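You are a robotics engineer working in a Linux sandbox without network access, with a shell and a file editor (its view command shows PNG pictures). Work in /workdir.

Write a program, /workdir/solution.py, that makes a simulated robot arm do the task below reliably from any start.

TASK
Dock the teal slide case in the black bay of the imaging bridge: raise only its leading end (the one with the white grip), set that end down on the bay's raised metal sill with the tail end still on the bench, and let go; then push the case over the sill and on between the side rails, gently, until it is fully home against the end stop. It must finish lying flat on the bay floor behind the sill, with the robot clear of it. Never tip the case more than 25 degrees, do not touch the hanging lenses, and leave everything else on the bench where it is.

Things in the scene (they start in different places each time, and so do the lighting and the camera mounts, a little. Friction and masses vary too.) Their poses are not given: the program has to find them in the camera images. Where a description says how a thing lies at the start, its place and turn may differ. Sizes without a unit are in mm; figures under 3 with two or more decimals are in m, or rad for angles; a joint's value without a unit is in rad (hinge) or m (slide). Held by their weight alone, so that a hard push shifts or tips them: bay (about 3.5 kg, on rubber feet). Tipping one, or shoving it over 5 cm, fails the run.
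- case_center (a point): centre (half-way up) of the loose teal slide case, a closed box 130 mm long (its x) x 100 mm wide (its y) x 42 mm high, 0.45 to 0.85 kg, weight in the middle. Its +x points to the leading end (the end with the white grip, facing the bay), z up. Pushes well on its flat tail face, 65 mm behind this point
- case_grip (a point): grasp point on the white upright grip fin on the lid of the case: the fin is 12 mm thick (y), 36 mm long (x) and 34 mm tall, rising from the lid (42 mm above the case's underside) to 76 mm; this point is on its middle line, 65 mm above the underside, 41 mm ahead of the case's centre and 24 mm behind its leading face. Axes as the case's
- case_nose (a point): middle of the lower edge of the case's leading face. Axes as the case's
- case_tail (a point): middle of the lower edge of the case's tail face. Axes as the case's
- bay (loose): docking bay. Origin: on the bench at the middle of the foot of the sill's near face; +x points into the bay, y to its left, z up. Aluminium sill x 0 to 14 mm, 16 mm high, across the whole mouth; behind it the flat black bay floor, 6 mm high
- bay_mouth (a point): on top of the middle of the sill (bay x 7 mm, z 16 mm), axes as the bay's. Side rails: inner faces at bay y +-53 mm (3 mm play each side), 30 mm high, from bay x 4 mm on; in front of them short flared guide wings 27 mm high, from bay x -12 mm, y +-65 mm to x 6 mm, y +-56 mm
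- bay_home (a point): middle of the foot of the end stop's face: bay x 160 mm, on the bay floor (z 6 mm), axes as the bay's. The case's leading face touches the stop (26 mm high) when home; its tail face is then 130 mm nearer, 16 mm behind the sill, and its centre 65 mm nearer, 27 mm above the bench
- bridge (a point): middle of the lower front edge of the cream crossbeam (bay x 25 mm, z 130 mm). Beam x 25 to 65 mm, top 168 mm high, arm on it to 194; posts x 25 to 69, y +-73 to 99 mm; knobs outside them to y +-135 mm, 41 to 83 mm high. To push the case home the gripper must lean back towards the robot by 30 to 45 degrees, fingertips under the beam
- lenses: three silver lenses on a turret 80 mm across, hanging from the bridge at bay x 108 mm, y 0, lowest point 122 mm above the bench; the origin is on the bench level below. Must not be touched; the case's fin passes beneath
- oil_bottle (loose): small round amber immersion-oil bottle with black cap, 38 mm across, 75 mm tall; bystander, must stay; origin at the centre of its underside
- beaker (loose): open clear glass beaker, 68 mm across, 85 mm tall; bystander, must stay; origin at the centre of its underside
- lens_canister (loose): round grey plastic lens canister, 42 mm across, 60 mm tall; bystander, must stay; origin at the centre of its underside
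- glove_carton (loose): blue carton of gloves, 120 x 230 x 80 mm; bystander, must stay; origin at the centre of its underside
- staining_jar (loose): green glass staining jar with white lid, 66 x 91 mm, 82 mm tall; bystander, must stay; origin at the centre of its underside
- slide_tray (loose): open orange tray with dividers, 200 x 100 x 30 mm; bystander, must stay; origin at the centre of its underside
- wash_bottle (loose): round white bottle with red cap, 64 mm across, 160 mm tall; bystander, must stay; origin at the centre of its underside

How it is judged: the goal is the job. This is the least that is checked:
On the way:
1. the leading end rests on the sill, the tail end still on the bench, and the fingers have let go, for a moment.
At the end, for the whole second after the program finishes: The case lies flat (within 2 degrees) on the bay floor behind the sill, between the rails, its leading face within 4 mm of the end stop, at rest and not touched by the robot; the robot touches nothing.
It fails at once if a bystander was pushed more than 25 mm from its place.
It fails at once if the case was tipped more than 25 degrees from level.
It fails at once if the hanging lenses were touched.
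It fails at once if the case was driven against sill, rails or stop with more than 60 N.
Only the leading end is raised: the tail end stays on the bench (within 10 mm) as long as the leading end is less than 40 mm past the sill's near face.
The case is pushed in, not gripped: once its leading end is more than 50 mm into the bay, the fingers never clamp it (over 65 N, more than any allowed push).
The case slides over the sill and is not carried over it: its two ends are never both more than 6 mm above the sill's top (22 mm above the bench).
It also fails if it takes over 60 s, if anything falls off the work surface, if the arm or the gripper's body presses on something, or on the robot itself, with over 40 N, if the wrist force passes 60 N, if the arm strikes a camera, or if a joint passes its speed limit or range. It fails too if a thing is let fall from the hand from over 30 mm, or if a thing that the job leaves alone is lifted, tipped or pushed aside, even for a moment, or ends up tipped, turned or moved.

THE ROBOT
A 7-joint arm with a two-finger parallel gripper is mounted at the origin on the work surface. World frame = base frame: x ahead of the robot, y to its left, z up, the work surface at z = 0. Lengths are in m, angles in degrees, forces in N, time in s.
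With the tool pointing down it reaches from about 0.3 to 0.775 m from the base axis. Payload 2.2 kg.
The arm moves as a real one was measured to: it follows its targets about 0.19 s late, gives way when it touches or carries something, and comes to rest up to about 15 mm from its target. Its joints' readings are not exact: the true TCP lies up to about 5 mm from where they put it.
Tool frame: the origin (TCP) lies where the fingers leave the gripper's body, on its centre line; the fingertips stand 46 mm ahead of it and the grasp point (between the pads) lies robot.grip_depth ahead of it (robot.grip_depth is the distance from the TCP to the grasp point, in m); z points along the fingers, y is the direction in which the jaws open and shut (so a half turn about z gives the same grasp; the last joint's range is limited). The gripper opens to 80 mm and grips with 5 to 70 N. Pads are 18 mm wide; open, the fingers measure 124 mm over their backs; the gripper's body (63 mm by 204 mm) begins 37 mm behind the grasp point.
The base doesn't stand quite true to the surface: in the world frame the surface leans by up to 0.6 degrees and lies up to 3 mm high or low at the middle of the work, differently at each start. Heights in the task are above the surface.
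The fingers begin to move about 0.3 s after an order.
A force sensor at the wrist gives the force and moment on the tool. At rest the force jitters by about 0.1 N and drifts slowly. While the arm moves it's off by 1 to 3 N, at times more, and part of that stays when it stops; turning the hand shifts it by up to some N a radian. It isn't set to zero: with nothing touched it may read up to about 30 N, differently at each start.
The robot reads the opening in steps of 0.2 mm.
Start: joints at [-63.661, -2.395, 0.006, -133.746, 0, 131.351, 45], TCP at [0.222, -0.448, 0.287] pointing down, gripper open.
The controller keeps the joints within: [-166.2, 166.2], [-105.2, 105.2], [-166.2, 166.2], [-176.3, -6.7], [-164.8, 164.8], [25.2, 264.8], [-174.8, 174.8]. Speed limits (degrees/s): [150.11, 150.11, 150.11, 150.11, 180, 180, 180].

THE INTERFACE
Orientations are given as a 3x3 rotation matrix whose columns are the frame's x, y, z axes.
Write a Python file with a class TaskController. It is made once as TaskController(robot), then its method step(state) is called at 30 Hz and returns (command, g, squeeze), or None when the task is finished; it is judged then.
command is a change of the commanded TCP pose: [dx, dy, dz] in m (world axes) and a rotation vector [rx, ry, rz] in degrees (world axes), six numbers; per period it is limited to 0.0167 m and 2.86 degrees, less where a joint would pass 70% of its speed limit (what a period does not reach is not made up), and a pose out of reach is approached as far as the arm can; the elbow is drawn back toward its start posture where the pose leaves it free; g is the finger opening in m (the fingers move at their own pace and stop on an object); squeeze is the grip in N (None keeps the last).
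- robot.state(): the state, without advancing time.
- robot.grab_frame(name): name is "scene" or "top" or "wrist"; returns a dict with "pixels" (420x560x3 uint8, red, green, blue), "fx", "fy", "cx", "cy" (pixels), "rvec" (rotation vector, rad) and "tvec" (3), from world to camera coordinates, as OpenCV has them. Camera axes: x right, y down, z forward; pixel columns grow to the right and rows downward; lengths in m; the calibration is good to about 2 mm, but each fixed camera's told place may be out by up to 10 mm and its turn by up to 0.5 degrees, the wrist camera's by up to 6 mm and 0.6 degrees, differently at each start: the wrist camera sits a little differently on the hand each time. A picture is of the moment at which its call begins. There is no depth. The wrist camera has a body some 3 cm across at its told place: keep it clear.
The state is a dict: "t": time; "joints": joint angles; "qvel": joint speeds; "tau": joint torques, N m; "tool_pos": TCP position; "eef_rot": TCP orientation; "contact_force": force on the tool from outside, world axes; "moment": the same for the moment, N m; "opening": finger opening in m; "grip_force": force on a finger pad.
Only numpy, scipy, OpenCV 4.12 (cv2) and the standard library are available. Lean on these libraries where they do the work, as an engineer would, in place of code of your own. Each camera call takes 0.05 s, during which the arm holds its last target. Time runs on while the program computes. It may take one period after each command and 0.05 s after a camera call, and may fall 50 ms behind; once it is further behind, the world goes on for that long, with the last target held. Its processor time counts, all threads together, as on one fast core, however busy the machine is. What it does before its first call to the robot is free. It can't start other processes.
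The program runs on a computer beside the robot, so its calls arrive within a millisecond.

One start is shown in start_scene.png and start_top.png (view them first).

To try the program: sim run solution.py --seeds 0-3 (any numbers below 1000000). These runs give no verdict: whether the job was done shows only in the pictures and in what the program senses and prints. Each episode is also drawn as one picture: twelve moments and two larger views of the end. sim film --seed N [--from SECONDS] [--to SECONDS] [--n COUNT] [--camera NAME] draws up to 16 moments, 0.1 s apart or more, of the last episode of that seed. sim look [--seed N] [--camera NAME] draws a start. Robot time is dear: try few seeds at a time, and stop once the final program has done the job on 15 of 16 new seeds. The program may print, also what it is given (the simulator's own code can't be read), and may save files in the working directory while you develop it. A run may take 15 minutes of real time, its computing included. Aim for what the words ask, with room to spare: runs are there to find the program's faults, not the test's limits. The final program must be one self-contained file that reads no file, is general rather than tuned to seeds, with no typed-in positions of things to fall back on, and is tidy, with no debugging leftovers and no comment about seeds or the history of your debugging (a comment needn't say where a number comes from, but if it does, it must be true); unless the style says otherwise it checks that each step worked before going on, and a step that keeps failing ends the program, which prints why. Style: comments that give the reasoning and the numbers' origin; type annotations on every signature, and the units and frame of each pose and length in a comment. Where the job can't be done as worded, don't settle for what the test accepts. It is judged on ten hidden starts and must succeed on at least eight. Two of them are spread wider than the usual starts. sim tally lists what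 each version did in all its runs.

```bash
cd /workdir; ls -la; sim --help; nproc; python3 -c "import cv2,scipy,numpy;print(cv2.__version__,scipy.__version__,numpy.__version__)"
```

View /workdir/start_scene.png

View /workdir/start_top.png

```text
total 604
drwxr-xr-x  3 agent agent   4096 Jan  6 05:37 .
drwxr-xr-x 23 root  root    4096 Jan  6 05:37 ..
drwxr-xr-x  2 agent agent   4096 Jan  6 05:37 pics
-rw-r--r--  1 agent agent 315469 Jan  1  1970 start_scene.png
-rw-r--r--  1 agent agent 283683 Jan  1  1970 start_top.png
usage: sim [-h] {run,look,film,tally} ...

positional arguments:
  {run,look,film,tally}

options:
  -h, --help            show this help message and exit
4
4.12.0 1.16.1 2.3.5
```

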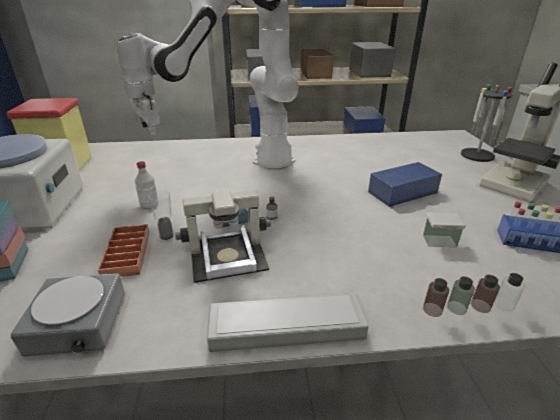

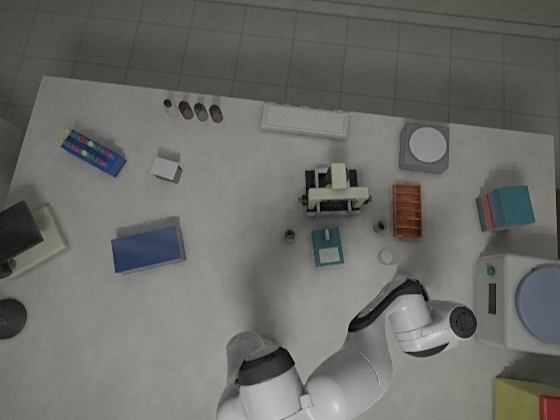

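```bash
cd /workdir; for c in run look film tally; do sim $c --help; done; ls pics; sim tally
```

```bash
cd /workdir; for s in 1 2 3 4 5 6; do sim look --seed $s --camera top; done; sim look --seed 1 --camera wrist; ls pics
```

```text
usage: sim run [-h] [--seeds SEEDS] [--film] program

positional arguments:
  program

options:
  -h, --help     show this help message and exit
  --seeds SEEDS
  --film
usage: sim look [-h] [--seed SEED] [--camera CAMERA]

options:
  -h, --help       show this help message and exit
  --seed SEED
  --camera CAMERA
usage: sim film [-h] [--seed SEED] [--from START] [--to STOP] [--n N]
                [--camera CAMERA]

options:
  -h, --help       show this help message and exit
  --seed SEED
  --from START
  --to STOP
  --n N
  --camera CAMERA
usage: sim tally [-h] [program]

positional arguments:
  program

options:
  -h, --help  show this help message and exit
no runs yet
```

```text
picture: /workdir/pics/look_1.png
picture: /workdir/pics/look_2.png
picture: /workdir/pics/look_3.png
picture: /workdir/pics/look_4.png
picture: /workdir/pics/look_5.png
picture: /workdir/pics/look_6.png
picture: /workdir/pics/look_7.png
look_1.png
look_2.png
look_3.png
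look_4.png
look_5.png
look_6.png
look_7.png
```

```bash
cd /workdir; python3 -c "
import cv2,numpy as np
I=[cv2.imread(f'pics/look_{i}.png') for i in range(1,8)]
print([i.shape for i in I])
cv2.imwrite('m.png',np.vstack([np.hstack(I[:3]),np.hstack(I[3:6])]))"
```

View /workdir/m.png

View /workdir/pics/look_7.png

```text
[(420, 560, 3), (420, 560, 3), (420, 560, 3), (420, 560, 3), (420, 560, 3), (420, 560, 3), (420, 560, 3)]
```

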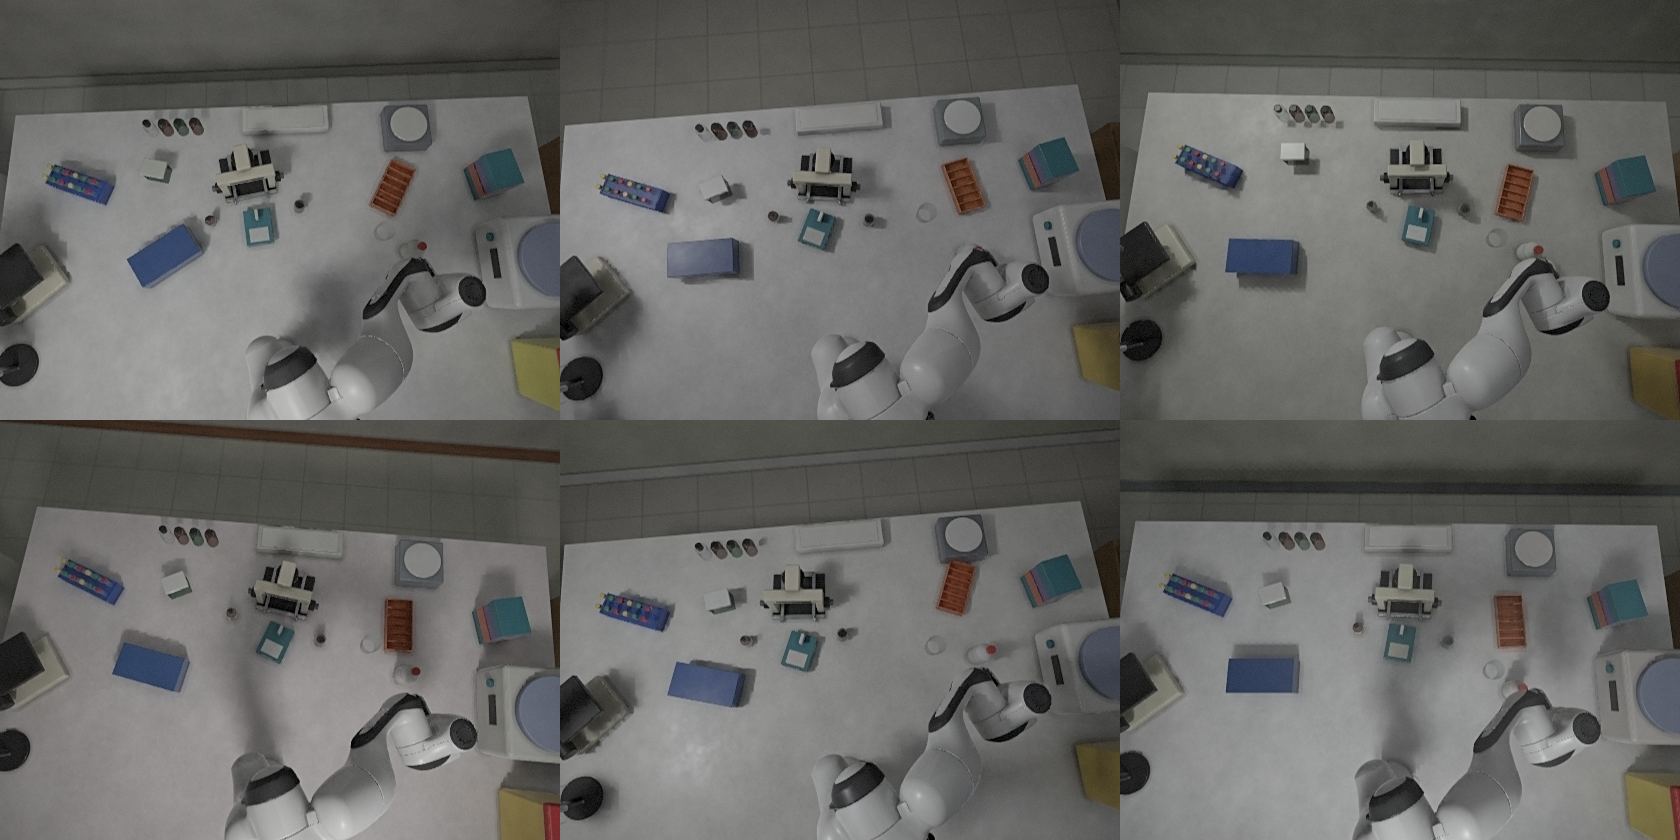

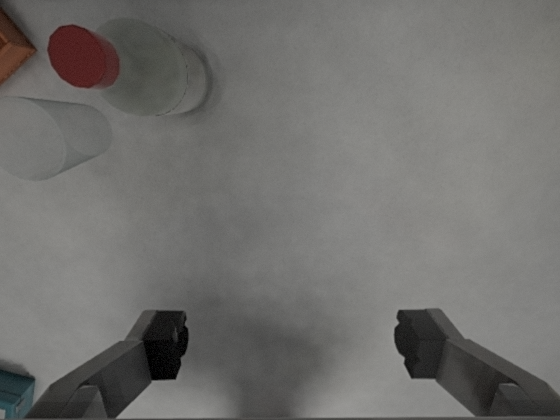

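```bash
cd /workdir; mkdir -p d; cat > p0.py <<'E'
import numpy as np, cv2, pickle, time
np.set_printoptions(precision=4,suppress=True)
class TaskController:
    def __init__(s,robot):
        s.r=robot
    def step(s,st):
        print(st, s.r.grip_depth)
        F={}
        for n in ('top','scene','wrist'):
            f=s.r.grab_frame(n);F[n]=f
            R=cv2.Rodrigues(np.array(f['rvec'],float))[0];c=-R.T@np.array(f['tvec'])
            print(n,f['fx'],f['fy'],f['cx'],f['cy'],c,R.T)
        E=np.array(st['eef_rot'])
        print(E.T@(c-st['tool_pos']),E.T@R.T)
        pickle.dump((st,F),open('d/p0.pkl','wb'))
        return None
E
sim run p0.py --seeds 1; ls d pics
```

```text
seed 1: ran (1.45 s)
  peaks (forces smoothed over 0.04 s; joint_speed as a share of its limit): {'wrist_N': 0.06, 'joint_speed': 0.0}
  printed:
    {'t': 0.0, 'joints': array([ -63.6613,   -2.3405,    0.0058, -133.7781,    0.    ,  131.3367,
             45.0001]), 'qvel': array([-0.0934,  0.0498,  0.1153,  0.1174,  0.0683,  0.087 ,  0.0563]), 'tau': array([  0.1786, -26.8895,   0.2123,  21.0123,   0.5016,   2.3651,
             0.0821]), 'tool_pos': array([ 0.2217, -0.4478,  0.2867]), 'eef_rot': array([[ 0.4438, -0.8961, -0.0008],
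           [-0.8961, -0.4438,  0.0016],
           [-0.0018,  0.    , -1.    ]]), 'contact_force': array([ 1.4452, -9.4766, -4.2645]), 'moment': array([ 0.0255, -0.0081, -0.0016]), 'grip_force': 0.0, 'opening': 0.080448} 0.0374
    top 371.017870640286 371.017870640286 284.45403938250627 208.03196185337367 [ 0.2388 -0.0248  1.3869] [[-0.0378 -0.9773  0.2082]
     [-0.9992  0.0391  0.0021]
     [-0.0102 -0.208  -0.9781]]
    scene 363.6490761757887 363.6490761757887 277.822538990661 203.6270792519105 [ 1.446  -0.1323  0.6329] [[ 0.1142  0.4985 -0.8594]
     [ 0.9934 -0.0511  0.1023]
     [ 0.0071 -0.8654 -0.501 ]]
    wrist 294.1271710409803 294.1271710409803 276.7371580020166 213.18237168339155 [ 0.2633 -0.5137  0.3327] [[-0.896  -0.4147 -0.1588]
     [-0.4441  0.837   0.3198]
     [ 0.0003  0.357  -0.9341]]
    [ 0.0774 -0.008  -0.0462] [[ 0.0004 -0.9347 -0.3554]
     [ 1.      0.0002  0.0004]
     [-0.0003 -0.3554  0.9347]]
1 run
d:
p0.pkl

pics:
look_1.png
look_2.png
look_3.png
look_4.png
look_5.png
look_6.png
look_7.png
```

```bash
cd /workdir; cat > p1.py <<'E'
import numpy as np, cv2, pickle
from scipy.spatial.transform import Rotation as Rot
np.set_printoptions(precision=4,suppress=True)
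def tool(yaw,lean):
    return Rot.from_euler('z',yaw)*Rot.from_euler('y',-lean)*Rot.from_euler('y',np.pi)
def back(f,uv,z):
    R=cv2.Rodrigues(np.array(f['rvec'],float))[0];c=-R.T@np.array(f['tvec'])
    d=np.c_[(uv[:,0]-f['cx'])/f['fx'],(uv[:,1]-f['cy'])/f['fy'],np.ones(len(uv))]@R
    return c+d*((z-c[2])/d[:,2])[:,None]
class TaskController:
    def __init__(s,robot):
        s.r=robot;s.g=s.run();s.log=[];s.F=[]
    def step(s,st):
        s.st=st
        o=next(s.g,None)
        s.log.append((st,s.p.copy(),s.R.as_matrix()))
        return o
    def move(s,p,R,T,rv=None):
        p0,R0=s.p.copy(),s.R
        if rv is None: rv=(R*R0.inv()).as_rotvec()
        n=int(T*30)
        for i in range(1,n+1):
            u=i/n;u=u*u*(3-2*u)
            pn=p0+u*(p-p0);Rn=Rot.from_rotvec(rv*u)*R0
            c=np.r_[pn-s.p,(Rn*s.R.inv()).as_rotvec(degrees=True)];s.p,s.R=pn,Rn
            yield c,s.op,20
    def snap(s):
        yield from s.move(s.p,s.R,1.2)
        s.F.append((s.st,{n:s.r.grab_frame(n) for n in('wrist','top','scene')}))
        print(s.st['tool_pos']-s.p,(Rot.from_matrix(s.st['eef_rot'])*s.R.inv()).as_rotvec(degrees=True),s.st['joints'],s.st['contact_force'])
    def run(s):
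        s.op=.08
        s.p=np.array(s.st['tool_pos']);s.R=Rot.from_matrix(s.st['eef_rot'])
        yield from s.snap()
        f=s.F[0][1]['top'];h=cv2.cvtColor(f['pixels'],cv2.COLOR_RGB2HSV)
        m=cv2.inRange(h,(82,100,35),(100,255,255));v,u=np.nonzero(m)
        P=back(f,np.c_[u,v],.042);P=P[(abs(P[:,1])<.35)&(P[:,0]<.7)];c=np.median(P,0);print(c)
        R=tool(0,0);rv=(R*s.R.inv()).as_rotvec();rv=rv-2*np.pi*rv/np.linalg.norm(rv)
        yield from s.move(np.r_[c[0]+.06,c[1],.28],R,5,rv)
        yield from s.snap()
        for d,z,l in(((.14,0),.27,0),((.06,.06),.24,0),((.06,-.06),.24,0),((.03,0),.19,10),((0,0),.16,20),((-.13,0),.08,42)):
            yield from s.move(np.r_[c[:2]+d,z],tool(0,np.radians(l)),1.5)
            yield from s.snap()
        s.op=0.012
        yield from s.snap()
        pickle.dump((s.F,s.log),open('d/p1_%d.pkl'%int(c[0]*1e4),'wb'))
E
sim run p1.py --seeds 1-2; ls d; cat > mont.py <<'E'
import pickle,sys,cv2,numpy as np
F,_=pickle.load(open(sys.argv[1],'rb'))
I=[f['wrist']['pixels'][...,::-1] for s,f in F]
cv2.imwrite('m.png',np.vstack([np.hstack(I[i:i+3]) for i in(0,3,6)]))
E
python3 mont.py $(ls d/p1_*|head -1)
```

View /workdir/m.png

```text
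seed 1: ran (27.45 s)
  peaks (forces smoothed over 0.04 s; joint_speed as a share of its limit): {'wrist_N': 0.67, 'joint_speed': 0.37}
  printed:
    [-0. -0.  0.] [-0.      0.0001 -0.0001] [ -63.6612   -2.3406    0.0056 -133.778    -0.0001  131.3366   45.0002] [ 1.3027 -9.3954 -4.247 ]
    [0.4867 0.0812 0.042 ]
    [-0.004  -0.     -0.0028] [ 0.5325 -0.2573 -0.956 ] [   0.289     6.1171    8.2447 -124.8152   -0.518   131.2055 -125.2192] [ 0.3803 -8.8441 -4.1457]
    [-0.0042  0.     -0.0026] [ 0.6889 -0.1958 -0.9133] [   4.3372   19.2925    3.236  -107.5692   -0.5179  127.1201 -126.3861] [ 0.3815 -8.7246 -4.1191]
    [ 0.0032 -0.0005 -0.0051] [-0.0733  1.6863  0.5452] [  11.2801   13.395     3.0948 -121.2317   -0.5178  132.9528 -120.8857] [ 0.399  -8.8733 -3.9059]
    [ 0.003   0.0004 -0.0051] [-0.7833  1.6836 -0.4974] [   4.779    10.8157   -2.449  -124.9378   -0.3423  134.0256 -131.8945] [ 0.2511 -9.1991 -4.2001]
    [ 0.0013 -0.0018 -0.0033] [0.2234 1.6898 0.057 ] [   8.4255   10.6993    0.2192 -137.4974   -2.6449  156.4257 -124.0513] [ 0.3877 -8.8315 -4.2807]
    [-0.0001 -0.0013  0.0001] [-0.5332  1.3782 -0.0169] [  19.204    11.4406  -11.7398 -147.6599  -15.4147  177.1428 -111.7379] [ 0.2623 -9.1122 -4.1246]
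    [-0.0034 -0.0004 -0.006 ] [ 0.2767  1.8654 -0.4032] [  40.2      38.3012  -18.2263 -166.0021    8.5228  238.9681 -111.9302] [ 0.1486 -8.4987 -4.9584]
    [-0.0034 -0.0004 -0.0072] [ 0.2902  1.8694 -0.3646] [  36.9996   38.0593  -15.1977 -165.7725    9.6863  239.405  -114.2439] [ 0.3442 -8.5785 -4.71  ]
seed 2: ran (27.45 s)
  peaks (forces smoothed over 0.04 s; joint_speed as a share of its limit): {'wrist_N': 5.13, 'joint_speed': 0.34}
  printed:
    [-0. -0. -0.] [ 0.0002  0.0001 -0.0004] [ -63.6615   -2.3403    0.0058 -133.778    -0.0001  131.3366   45.0002] [ -0.5599  -3.5774 -14.251 ]
    [0.5    0.0661 0.042 ]
    [-0.004  -0.0001 -0.0029] [ 0.4192 -0.2704 -0.9064] [  -1.6957    7.8835    8.5675 -122.4711   -1.039   130.5842 -126.6311] [ -1.0581  -3.715  -14.1446]
    [-0.0042 -0.0003 -0.0026] [ 0.3995 -0.2322 -0.8144] [   2.7944   21.1568    3.3559 -104.7369   -1.039   126.131  -127.6533] [ -1.1226  -3.9055 -14.2385]
    [ 0.0033 -0.0009 -0.0052] [-0.3366  1.6084  0.6699] [   9.5659   14.7973    3.0512 -119.1879   -1.0391  132.3171 -122.4321] [ -0.8407  -3.824  -14.0292]
    [ 0.0031  0.0005 -0.0052] [-0.7361  1.6923 -0.4868] [   2.9911   12.7367   -2.2609 -122.1924   -0.2845  133.2139 -133.5369] [ -1.1069  -3.3141 -13.9459]
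    [ 0.0022 -0.0017 -0.0048] [0.303  1.7196 0.0731] [   6.6272   12.4489    0.2274 -135.1506   -1.7699  155.848  -126.6381] [ -0.7885  -3.5501 -14.0666]
    [-0.0003 -0.0012  0.0001] [-0.3123  1.4862  0.0006] [  14.5396   12.5506   -8.3228 -145.889   -10.4725  176.6155 -117.9959] [ -0.8466  -3.7376 -14.3939]
    [-0.0029  0.0004 -0.0047] [ 0.4876  1.8692 -0.3358] [  30.9413   36.9489  -13.9866 -164.6814    6.8146  238.6402 -117.4836] [ -0.599   -4.0218 -14.0442]
    [-0.002   0.0003 -0.0026] [ 0.5665  1.083  -0.2569] [  28.749    36.7756  -11.9196 -164.6195    7.6998  239.6607 -119.1187] [ -2.5326  -4.1041 -10.0716]
seed 1 drawn, picture: /workdir/pics/film_3_1.png
seed 2 drawn, picture: /workdir/pics/film_3_2.png
2 run
p0.pkl
p1_4867.pkl
p1_4999.pkl
```

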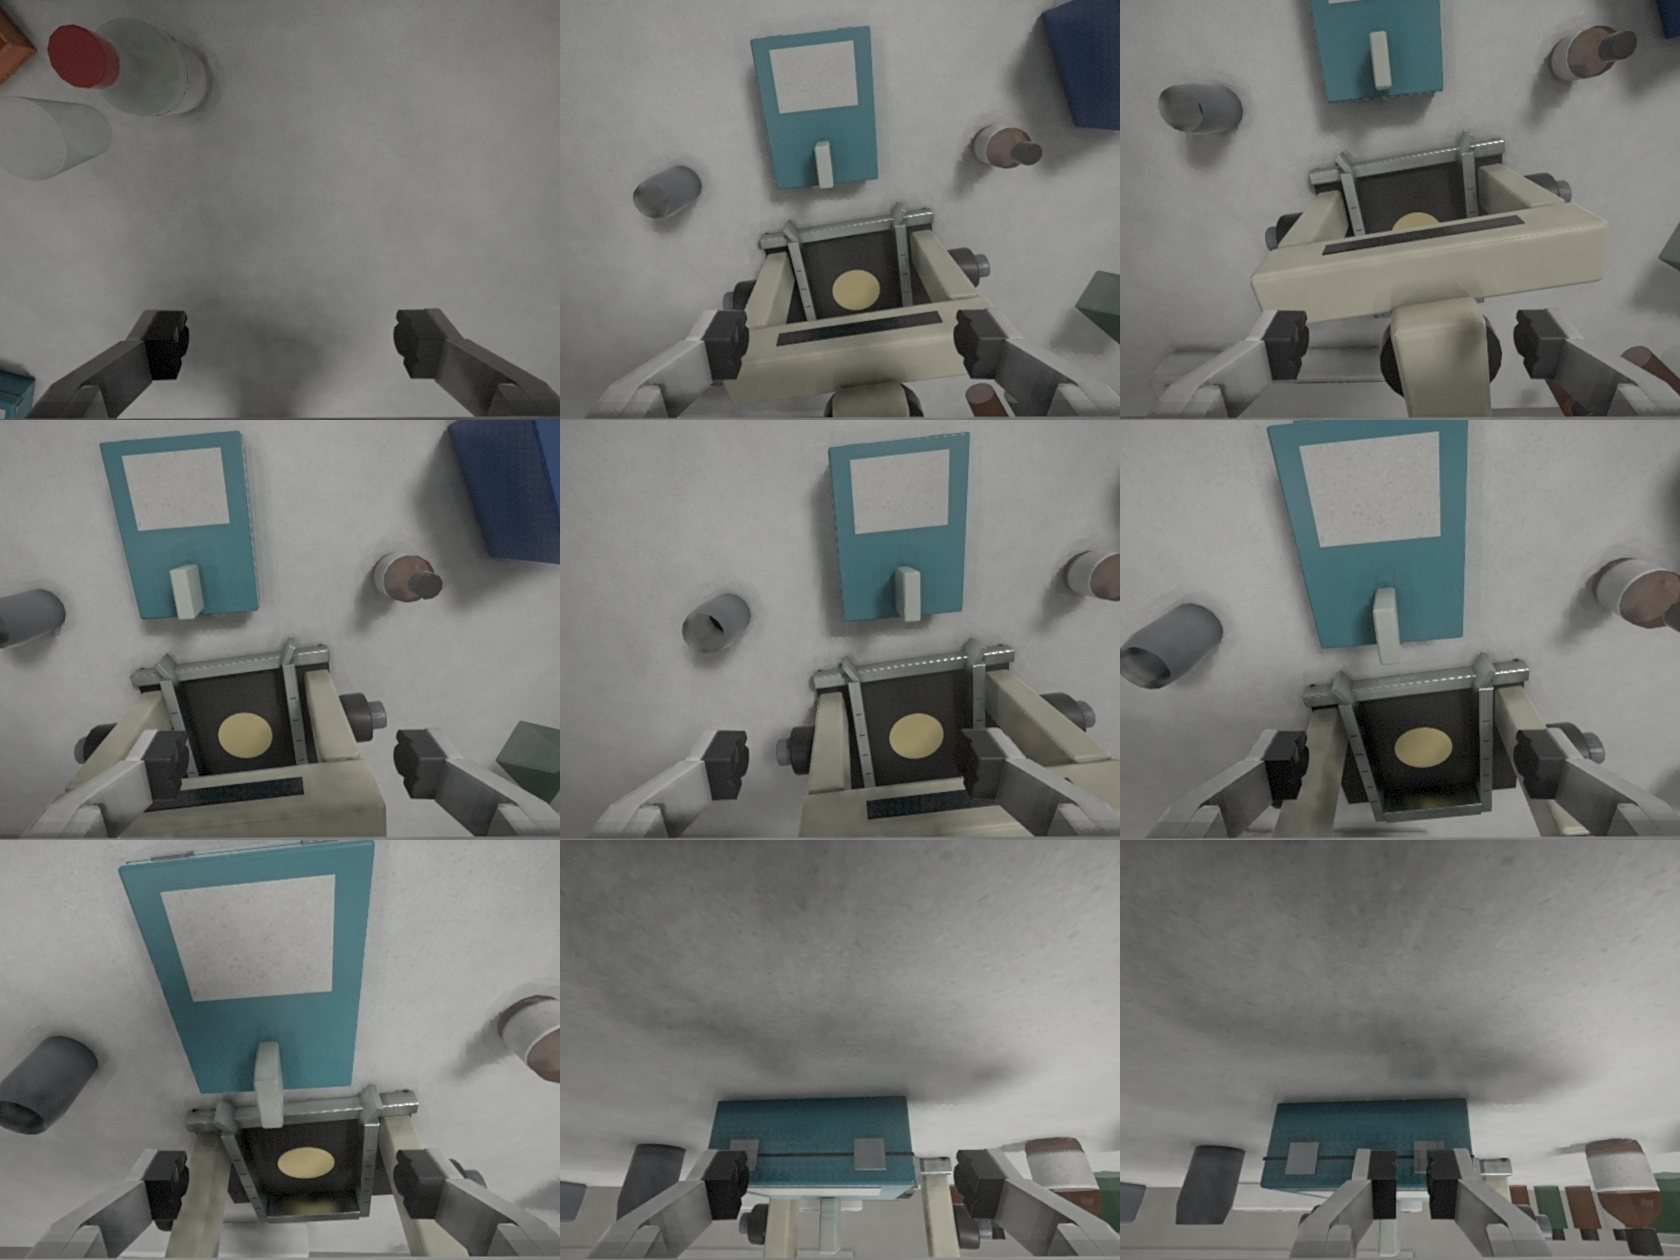

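View /workdir/pics/film_3_2.png

```bash
cd /workdir; python3 -c "
import pickle,cv2,numpy as np
F,_=pickle.load(open('d/p1_4999.pkl','rb'))
I=[f['wrist']['pixels'][...,::-1] for s,f in F]
a=cv2.resize(I[5][200:420,130:450],None,fx=5.25,fy=5.25,interpolation=cv2.INTER_CUBIC)
cv2.imwrite('m.png',np.vstack([a,np.hstack([I[1],I[7],I[8]])]))"
```

View /workdir/m.png

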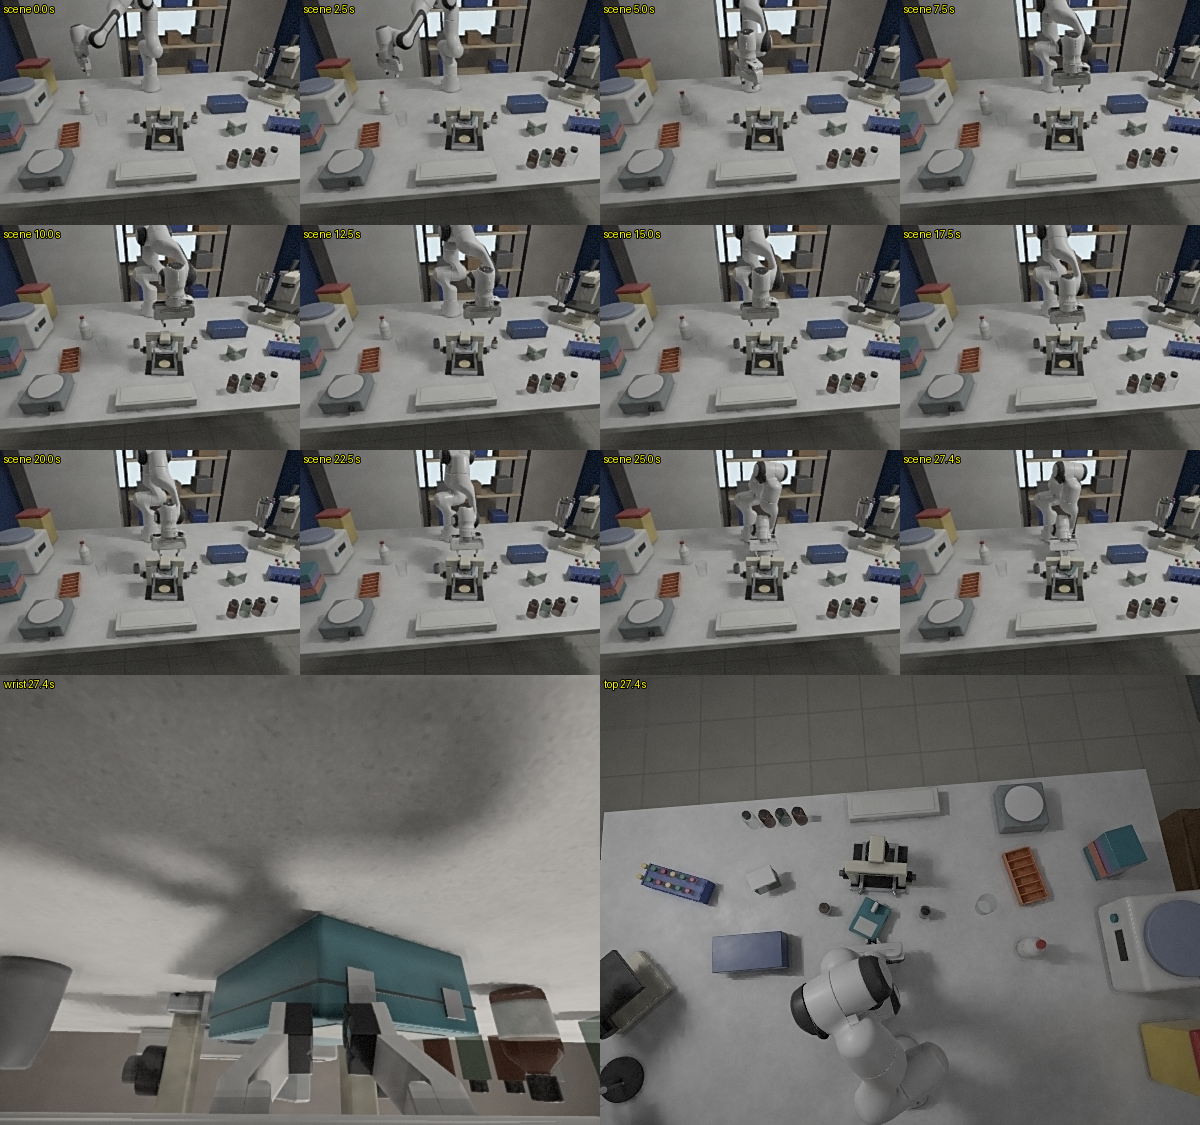

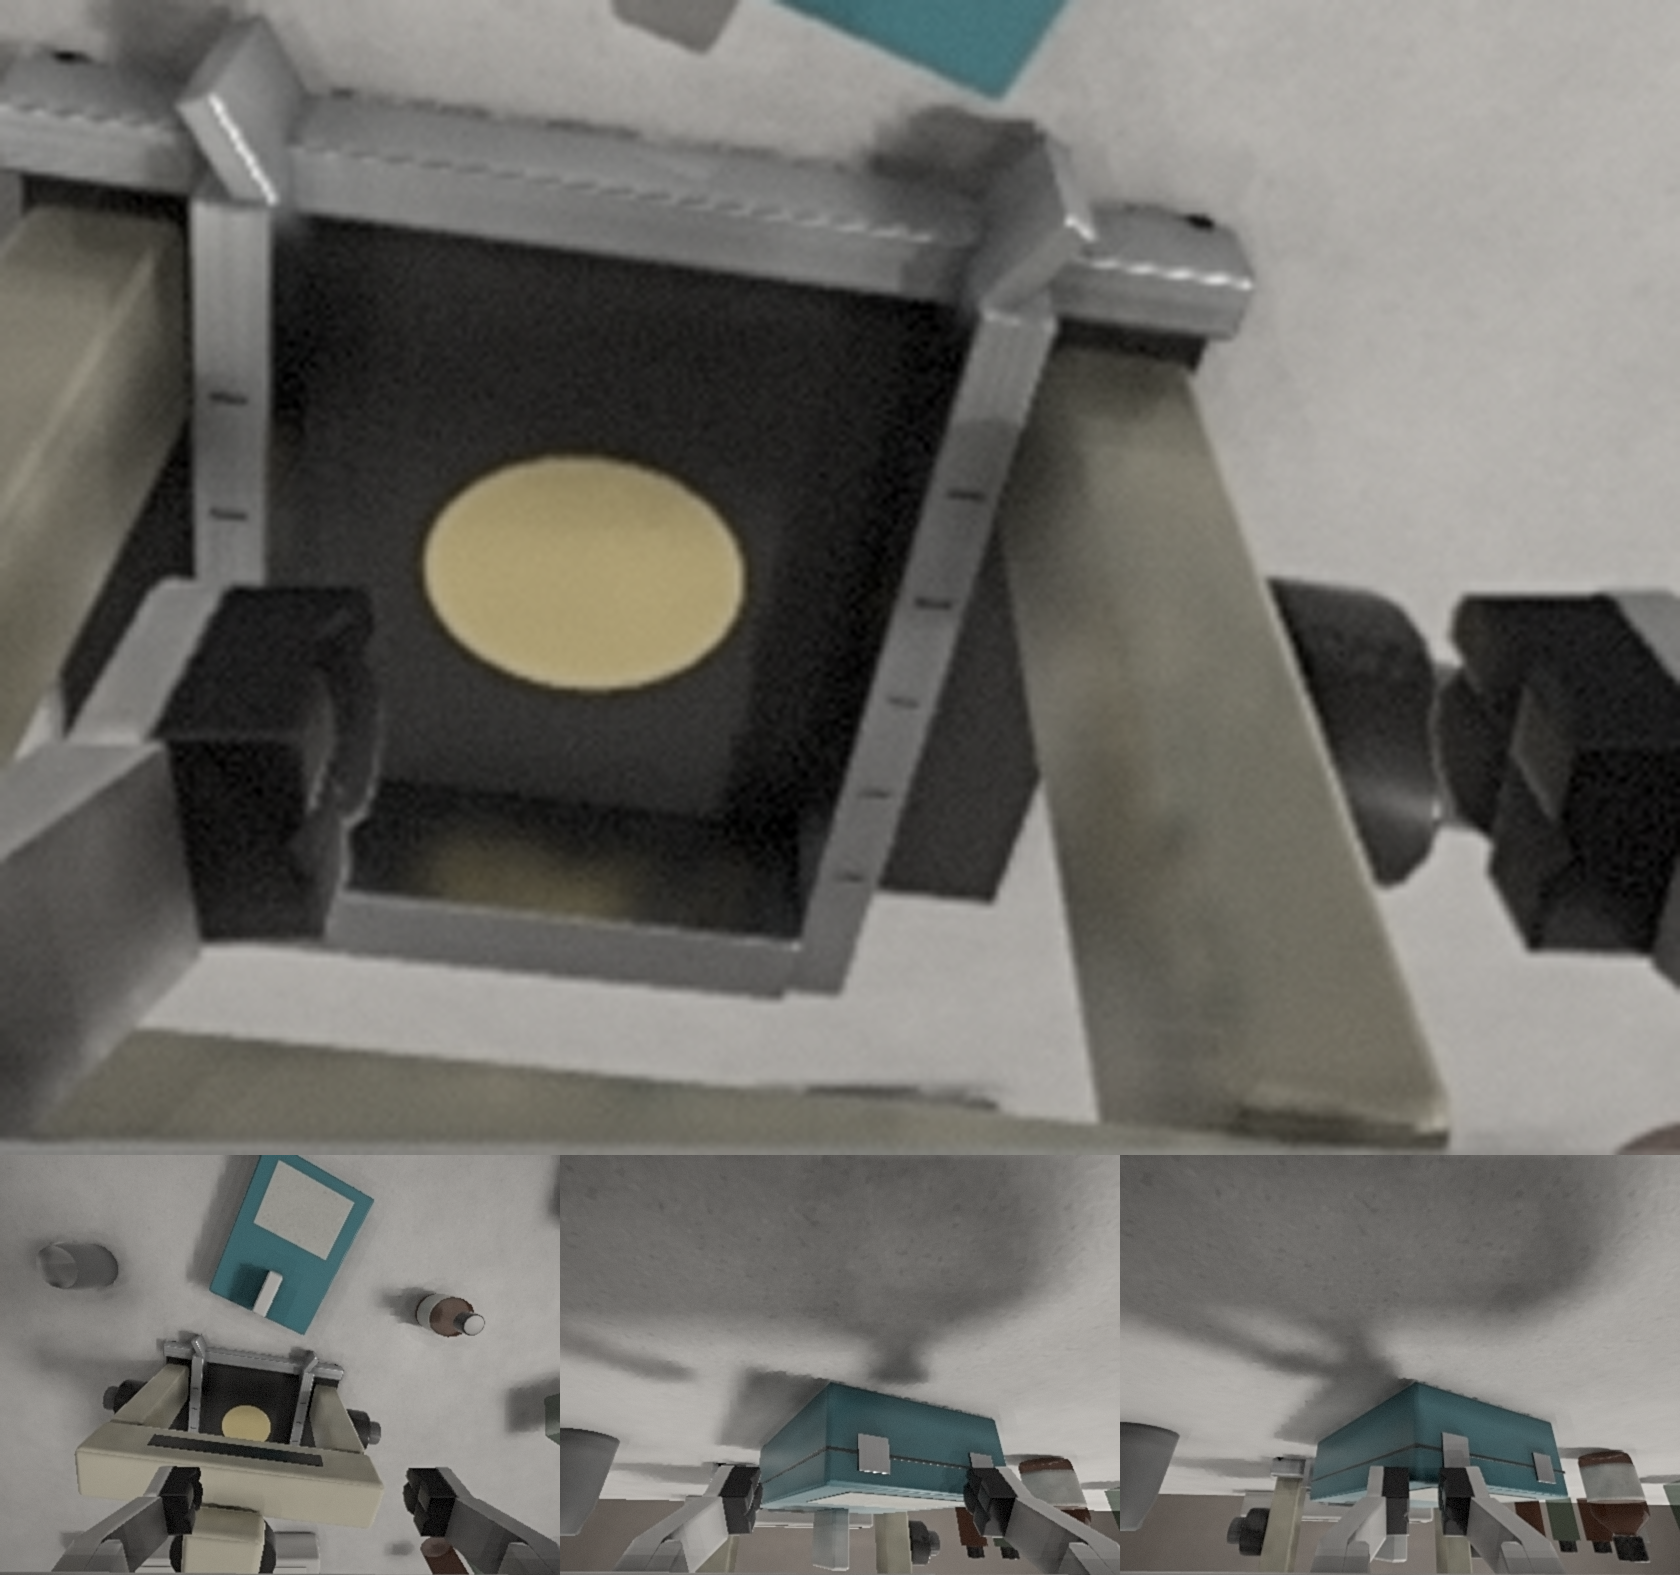

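```bash
cd /workdir; cat > a1.py <<'E'
import pickle,cv2,numpy as np
from scipy.spatial.transform import Rotation as Rot
np.set_printoptions(precision=2,suppress=True,linewidth=150)
out=[]
for fn in('d/p1_4867.pkl','d/p1_4999.pkl'):
    F,L=pickle.load(open(fn,'rb'))
    for k,(st,f) in enumerate(F):
        f=f['wrist'];R=cv2.Rodrigues(np.array(f['rvec'],float))[0];c=-R.T@f['tvec'];E=st['eef_rot']
        print(1e3*E.T@(c-st['tool_pos']),Rot.from_matrix(E.T@R.T).as_rotvec(degrees=True),f['fx'],f['cx'],f['cy'],st['opening'])
        if k in(0,):
            S=4.5
            im=cv2.resize(f['pixels'][280:420,100:480,::-1],None,fx=S,fy=S,interpolation=cv2.INTER_CUBIC)
            im=(255*(im/255.)**.6).astype(np.uint8)
            for sg in(1,-1):
                P=np.array([[x,sg*st['opening']/2,z] for x,z in((.009,.046),(.009,.028),(-.009,.028),(-.009,.046))])@E.T+st['tool_pos']
                q=P@R.T+f['tvec'];uv=q[:,:2]/q[:,2:]*f['fx']+[f['cx'],f['cy']]
                cv2.polylines(im,[((uv-[100,280]+.5)*S).astype(np.int32)],True,(0,0,255))
            out.append(im)
cv2.imwrite('m.png',np.vstack(out))
for st,p,R in L[215:470:4]:
    print('%.2f'%st['t'],p*1e3,(st['tool_pos']-p)*1e3,Rot.from_matrix(st['eef_rot']@R.T).as_rotvec(degrees=True),st['contact_force'])
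E
python3 a1.py; python3 -c "import matplotlib"
```

View /workdir/m.png

```text
[ 77.41  -8.04 -46.21] [-16.35 -16.32  88.9 ] 294.1271710409803 276.7371580020166 213.18237168339155 0.080064
[ 77.4   -8.04 -46.21] [-16.35 -16.32  88.9 ] 294.1271710409803 276.7371580020166 213.18237168339155 0.080064
[ 77.41  -8.04 -46.21] [-16.35 -16.32  88.9 ] 294.1271710409803 276.7371580020166 213.18237168339155 0.080064
[ 77.4   -8.04 -46.21] [-16.35 -16.32  88.9 ] 294.1271710409803 276.7371580020166 213.18237168339155 0.080064
[ 77.4   -8.04 -46.21] [-16.35 -16.32  88.9 ] 294.1271710409803 276.7371580020166 213.18237168339155 0.080064
[ 77.41  -8.04 -46.21] [-16.35 -16.32  88.9 ] 294.1271710409803 276.7371580020166 213.18237168339155 0.080064
[ 77.41  -8.04 -46.21] [-16.35 -16.32  88.9 ] 294.1271710409803 276.7371580020166 213.18237168339155 0.080064
[ 77.4   -8.04 -46.21] [-16.35 -16.32  88.9 ] 294.1271710409803 276.7371580020166 213.18237168339155 0.080064
[ 77.41  -8.04 -46.21] [-16.35 -16.32  88.9 ] 294.1271710409803 276.7371580020166 213.18237168339155 0.012096
[ 77.41  -8.04 -46.2 ] [-16.35 -16.32  88.9 ] 294.1271710409803 276.7371580020166 213.18237168339155 0.080064
[ 77.41  -8.04 -46.2 ] [-16.35 -16.32  88.9 ] 294.1271710409803 276.7371580020166 213.18237168339155 0.080064
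[ 77.41  -8.04 -46.2 ] [-16.35 -16.32  88.9 ] 294.1271710409803 276.7371580020166 213.18237168339155 0.080064
[ 77.41  -8.04 -46.2 ] [-16.35 -16.32  88.9 ] 294.1271710409803 276.7371580020166 213.18237168339155 0.080064
[ 77.41  -8.04 -46.2 ] [-16.35 -16.32  88.9 ] 294.1271710409803 276.7371580020166 213.18237168339155 0.080064
[ 77.41  -8.04 -46.2 ] [-16.35 -16.32  88.9 ] 294.1271710409803 276.7371580020166 213.18237168339155 0.080064
[ 77.41  -8.04 -46.2 ] [-16.35 -16.32  88.9 ] 294.1271710409803 276.7371580020166 213.18237168339155 0.080064
[ 77.41  -8.04 -46.2 ] [-16.35 -16.32  88.9 ] 294.1271710409803 276.7371580020166 213.18237168339155 0.080064
[ 77.41  -8.04 -46.2 ] [-16.35 -16.32  88.9 ] 294.1271710409803 276.7371580020166 213.18237168339155 0.012288
7.32 [559.96  66.07 280.  ] [-4.04  0.11 -2.82] [ 0.51 -0.26 -0.94] [ -1.37  -3.85 -14.26]
7.45 [559.96  66.07 280.  ] [-4.    0.01 -2.86] [ 0.46 -0.27 -0.92] [ -1.06  -3.71 -14.22]
7.73 [560.42  66.07 279.94] [-4.39 -0.08 -2.86] [ 0.36 -0.28 -0.88] [ -1.06  -3.77 -14.29]
7.87 [563.85  66.07 279.51] [-7.77 -0.06 -2.39] [ 0.34 -0.28 -0.88] [ -1.34  -3.6  -14.28]
8.00 [570.05  66.07 278.74] [-12.99  -0.24  -1.25] [ 0.33 -0.33 -0.87] [ -1.08  -3.91 -14.03]
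8.13 [578.37  66.07 277.7 ] [-17.98  -0.31   0.09] [ 0.34 -0.39 -0.88] [ -1.26  -3.68 -13.78]
8.27 [588.12  66.07 276.48] [-21.77  -0.32   1.03] [ 0.41 -0.43 -0.9 ] [ -1.52  -3.7  -14.36]
8.40 [598.63  66.07 275.17] [-24.13  -0.34   1.43] [ 0.5  -0.44 -0.92] [ -0.63  -3.69 -14.18]
8.53 [609.22  66.07 273.84] [-25.09  -0.36   1.42] [ 0.59 -0.43 -0.95] [ -0.57  -3.6  -14.01]
8.67 [619.22  66.07 272.59] [-24.71  -0.35   1.17] [ 0.69 -0.4  -0.97] [ -0.56  -3.6  -14.23]
8.80 [627.96  66.07 271.5 ] [-23.04  -0.32   0.74] [ 0.76 -0.37 -0.98] [ -0.49  -4.19 -13.86]
8.93 [634.75  66.07 270.65] [-20.07  -0.28   0.12] [ 0.82 -0.33 -0.99] [ -0.7   -3.56 -14.54]
9.07 [638.94  66.07 270.13] [-15.78  -0.24  -0.73] [ 0.85 -0.29 -0.99] [ -0.68  -4.05 -14.3 ]
9.20 [639.96  66.07 270.  ] [-10.24  -0.18  -1.77] [ 0.85 -0.25 -0.98] [ -0.54  -3.77 -14.81]
9.33 [639.96  66.07 270.  ] [-6.23 -0.1  -2.65] [ 0.82 -0.22 -0.96] [ -0.57  -3.94 -14.36]
9.47 [639.96  66.07 270.  ] [-4.7 -0.  -3. ] [ 0.77 -0.2  -0.94] [ -0.84  -3.81 -14.16]
9.60 [639.96  66.07 270.  ] [-4.36  0.08 -2.78] [ 0.71 -0.2  -0.91] [ -1.01  -4.11 -14.11]
9.73 [639.96  66.07 270.  ] [-4.24  0.09 -2.58] [ 0.65 -0.21 -0.89] [ -1.11  -4.02 -14.11]
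9.87 [639.96  66.07 270.  ] [-4.21  0.02 -2.57] [ 0.59 -0.22 -0.87] [ -1.09  -3.79 -14.03]
10.00 [639.96  66.07 270.  ] [-4.2  -0.08 -2.6 ] [ 0.54 -0.22 -0.86] [ -1.1   -3.86 -14.  ]
10.13 [639.96  66.07 270.  ] [-4.18 -0.17 -2.63] [ 0.49 -0.22 -0.84] [ -1.02  -4.   -14.16]
10.27 [639.96  66.07 270.  ] [-4.17 -0.24 -2.64] [ 0.44 -0.23 -0.83] [ -0.92  -4.04 -14.34]
10.40 [639.84  66.15 269.96] [-4.03 -0.38 -2.6 ] [ 0.4  -0.23 -0.81] [ -1.12  -3.91 -14.24]
10.68 [637.22  68.12 268.97] [-1.39 -2.36 -1.63] [ 0.34 -0.24 -0.79] [ -1.11  -3.96 -14.36]
10.82 [631.64  72.31 266.88] [ 4.12 -5.94  0.45] [ 0.32 -0.24 -0.74] [ -0.8   -4.42 -14.22]
10.95 [623.79  78.2  263.94] [11.3  -9.18  2.87] [ 0.32 -0.17 -0.49] [ -0.47  -4.46 -13.87]
11.08 [614.33  85.29 260.39] [ 17.33 -11.41   2.59] [ 0.26  0.32 -0.02] [ -0.68  -4.1  -13.48]
11.22 [603.95  93.07 256.5 ] [ 21.35 -12.74   0.32] [0.15 1.15 0.42] [ -0.7   -3.71 -13.69]
11.35 [593.32 101.05 252.51] [ 23.68 -13.13  -0.82] [0.05 1.59 0.57] [ -1.1   -4.12 -14.76]
11.48 [583.11 108.7  248.68] [ 24.14 -12.68  -0.85] [-0.03  1.7   0.62] [ -0.71  -3.81 -14.23]
11.62 [573.99 115.54 245.26] [ 22.73 -11.64  -0.8 ] [-0.11  1.71  0.63] [ -0.55  -3.39 -14.69]
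11.75 [566.65 121.05 242.51] [ 19.83 -10.01  -1.29] [-0.18  1.71  0.62] [ -0.36  -3.43 -13.86]
11.88 [561.74 124.73 240.67] [15.65 -7.69 -2.43] [-0.24  1.71  0.61] [ -0.83  -4.19 -14.11]
12.02 [559.96 126.07 240.  ] [10.26 -4.53 -4.05] [-0.28  1.7   0.61] [ -1.    -3.72 -14.32]
12.15 [559.96 126.07 240.  ] [ 5.66 -1.96 -5.27] [-0.31  1.68  0.61] [ -0.85  -3.23 -14.49]
12.28 [559.96 126.07 240.  ] [ 3.86 -1.42 -5.37] [-0.32  1.65  0.61] [ -0.81  -3.84 -14.19]
12.42 [559.96 126.07 240.  ] [ 3.5  -1.5  -5.15] [-0.32  1.62  0.61] [ -0.58  -3.86 -14.24]
12.55 [559.96 126.07 240.  ] [ 3.49 -1.5  -5.1 ] [-0.31  1.61  0.61] [ -0.65  -4.04 -14.33]
12.68 [559.96 126.07 240.  ] [ 3.47 -1.49 -5.13] [-0.31  1.61  0.61] [ -0.74  -3.88 -14.23]
12.82 [559.96 126.07 240.  ] [ 3.45 -1.43 -5.14] [-0.31  1.61  0.62] [ -0.71  -3.92 -14.22]
12.95 [559.96 126.07 240.  ] [ 3.4  -1.23 -5.14] [-0.31  1.61  0.64] [ -0.58  -4.15 -14.17]
13.08 [559.96 126.07 240.  ] [ 3.35 -1.   -5.15] [-0.32  1.61  0.66] [ -0.55  -3.97 -14.46]
13.22 [559.96 126.07 240.  ] [ 3.33 -0.93 -5.16] [-0.33  1.61  0.67] [ -0.68  -3.95 -14.34]
13.50 [559.96 123.39 240.  ] [ 3.34  1.72 -5.17] [-0.37  1.6   0.67] [ -0.67  -3.98 -14.19]
13.63 [559.96 116.04 240.  ] [ 3.4   8.38 -5.24] [-0.39  1.6   0.61] [ -0.44  -3.78 -14.13]
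13.77 [559.96 105.02 240.  ] [ 3.52 15.77 -5.45] [-0.48  1.59  0.27] [ -0.58  -3.37 -14.75]
13.90 [559.96  91.34 240.  ] [ 3.6  22.14 -5.62] [-0.65  1.57 -0.23] [ -0.49  -3.27 -13.9 ]
14.03 [559.96  76.03 240.  ] [ 3.67 26.55 -5.65] [-0.83  1.56 -0.36] [ -0.82  -3.7  -14.37]
14.17 [559.96  60.08 240.  ] [ 3.84 27.94 -5.57] [-0.92  1.56 -0.41] [  0.34  -3.7  -13.61]
14.30 [559.96  44.5  240.  ] [ 3.98 26.84 -5.44] [-0.92  1.59 -0.47] [ -0.38  -2.98 -14.19]
14.43 [559.96  30.32 240.  ] [ 3.95 24.27 -5.33] [-0.89  1.62 -0.5 ] [ -0.93  -4.33 -14.52]
14.57 [559.96  18.55 240.  ] [ 3.77 20.57 -5.25] [-0.85  1.64 -0.52] [ -1.28  -3.34 -13.69]
14.70 [559.96  10.18 240.  ] [ 3.53 15.58 -5.19] [-0.81  1.66 -0.52] [ -0.58  -4.05 -13.88]
14.83 [559.96   6.24 240.  ] [ 3.33  9.09 -5.16] [-0.78  1.68 -0.52] [ -1.25  -4.1  -14.2 ]
14.97 [559.96   6.07 240.  ] [ 3.19  2.73 -5.15] [-0.75  1.69 -0.51] [ -1.16  -4.18 -13.93]
15.10 [559.96   6.07 240.  ] [ 3.12  0.58 -5.17] [-0.74  1.69 -0.49] [ -1.32  -3.42 -14.1 ]
15.23 [559.96   6.07 240.  ] [ 3.08  0.56 -5.19] [-0.74  1.69 -0.48] [ -1.05  -3.37 -14.12]
15.37 [559.96   6.07 240.  ] [ 3.07  0.55 -5.2 ] [-0.74  1.69 -0.48] [ -1.    -3.5  -14.06]
15.50 [559.96   6.07 240.  ] [ 3.07  0.55 -5.2 ] [-0.74  1.69 -0.48] [ -1.08  -3.24 -13.95]
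15.63 [559.96   6.07 240.  ] [ 3.07  0.55 -5.2 ] [-0.74  1.69 -0.48] [ -1.14  -3.24 -13.93]
15.77 [559.96   6.07 240.  ] [ 3.07  0.55 -5.2 ] [-0.74  1.69 -0.48] [ -1.01  -3.28 -13.92]
15.90 [559.96   6.07 240.  ] [ 3.07  0.55 -5.2 ] [-0.74  1.69 -0.48] [ -0.97  -3.27 -14.11]
16.03 [559.96   6.07 240.  ] [ 3.07  0.53 -5.2 ] [-0.74  1.69 -0.48] [ -1.08  -3.42 -13.93]
16.32 [559.58   6.83 239.36] [ 3.46 -0.53 -4.57] [-0.74  1.82 -0.51] [ -0.96  -3.47 -13.98]
Traceback (most recent call last):
  File "<string>", line 1, in <module>
    import matplotlib
ModuleNotFoundError: No module named 'matplotlib'
```

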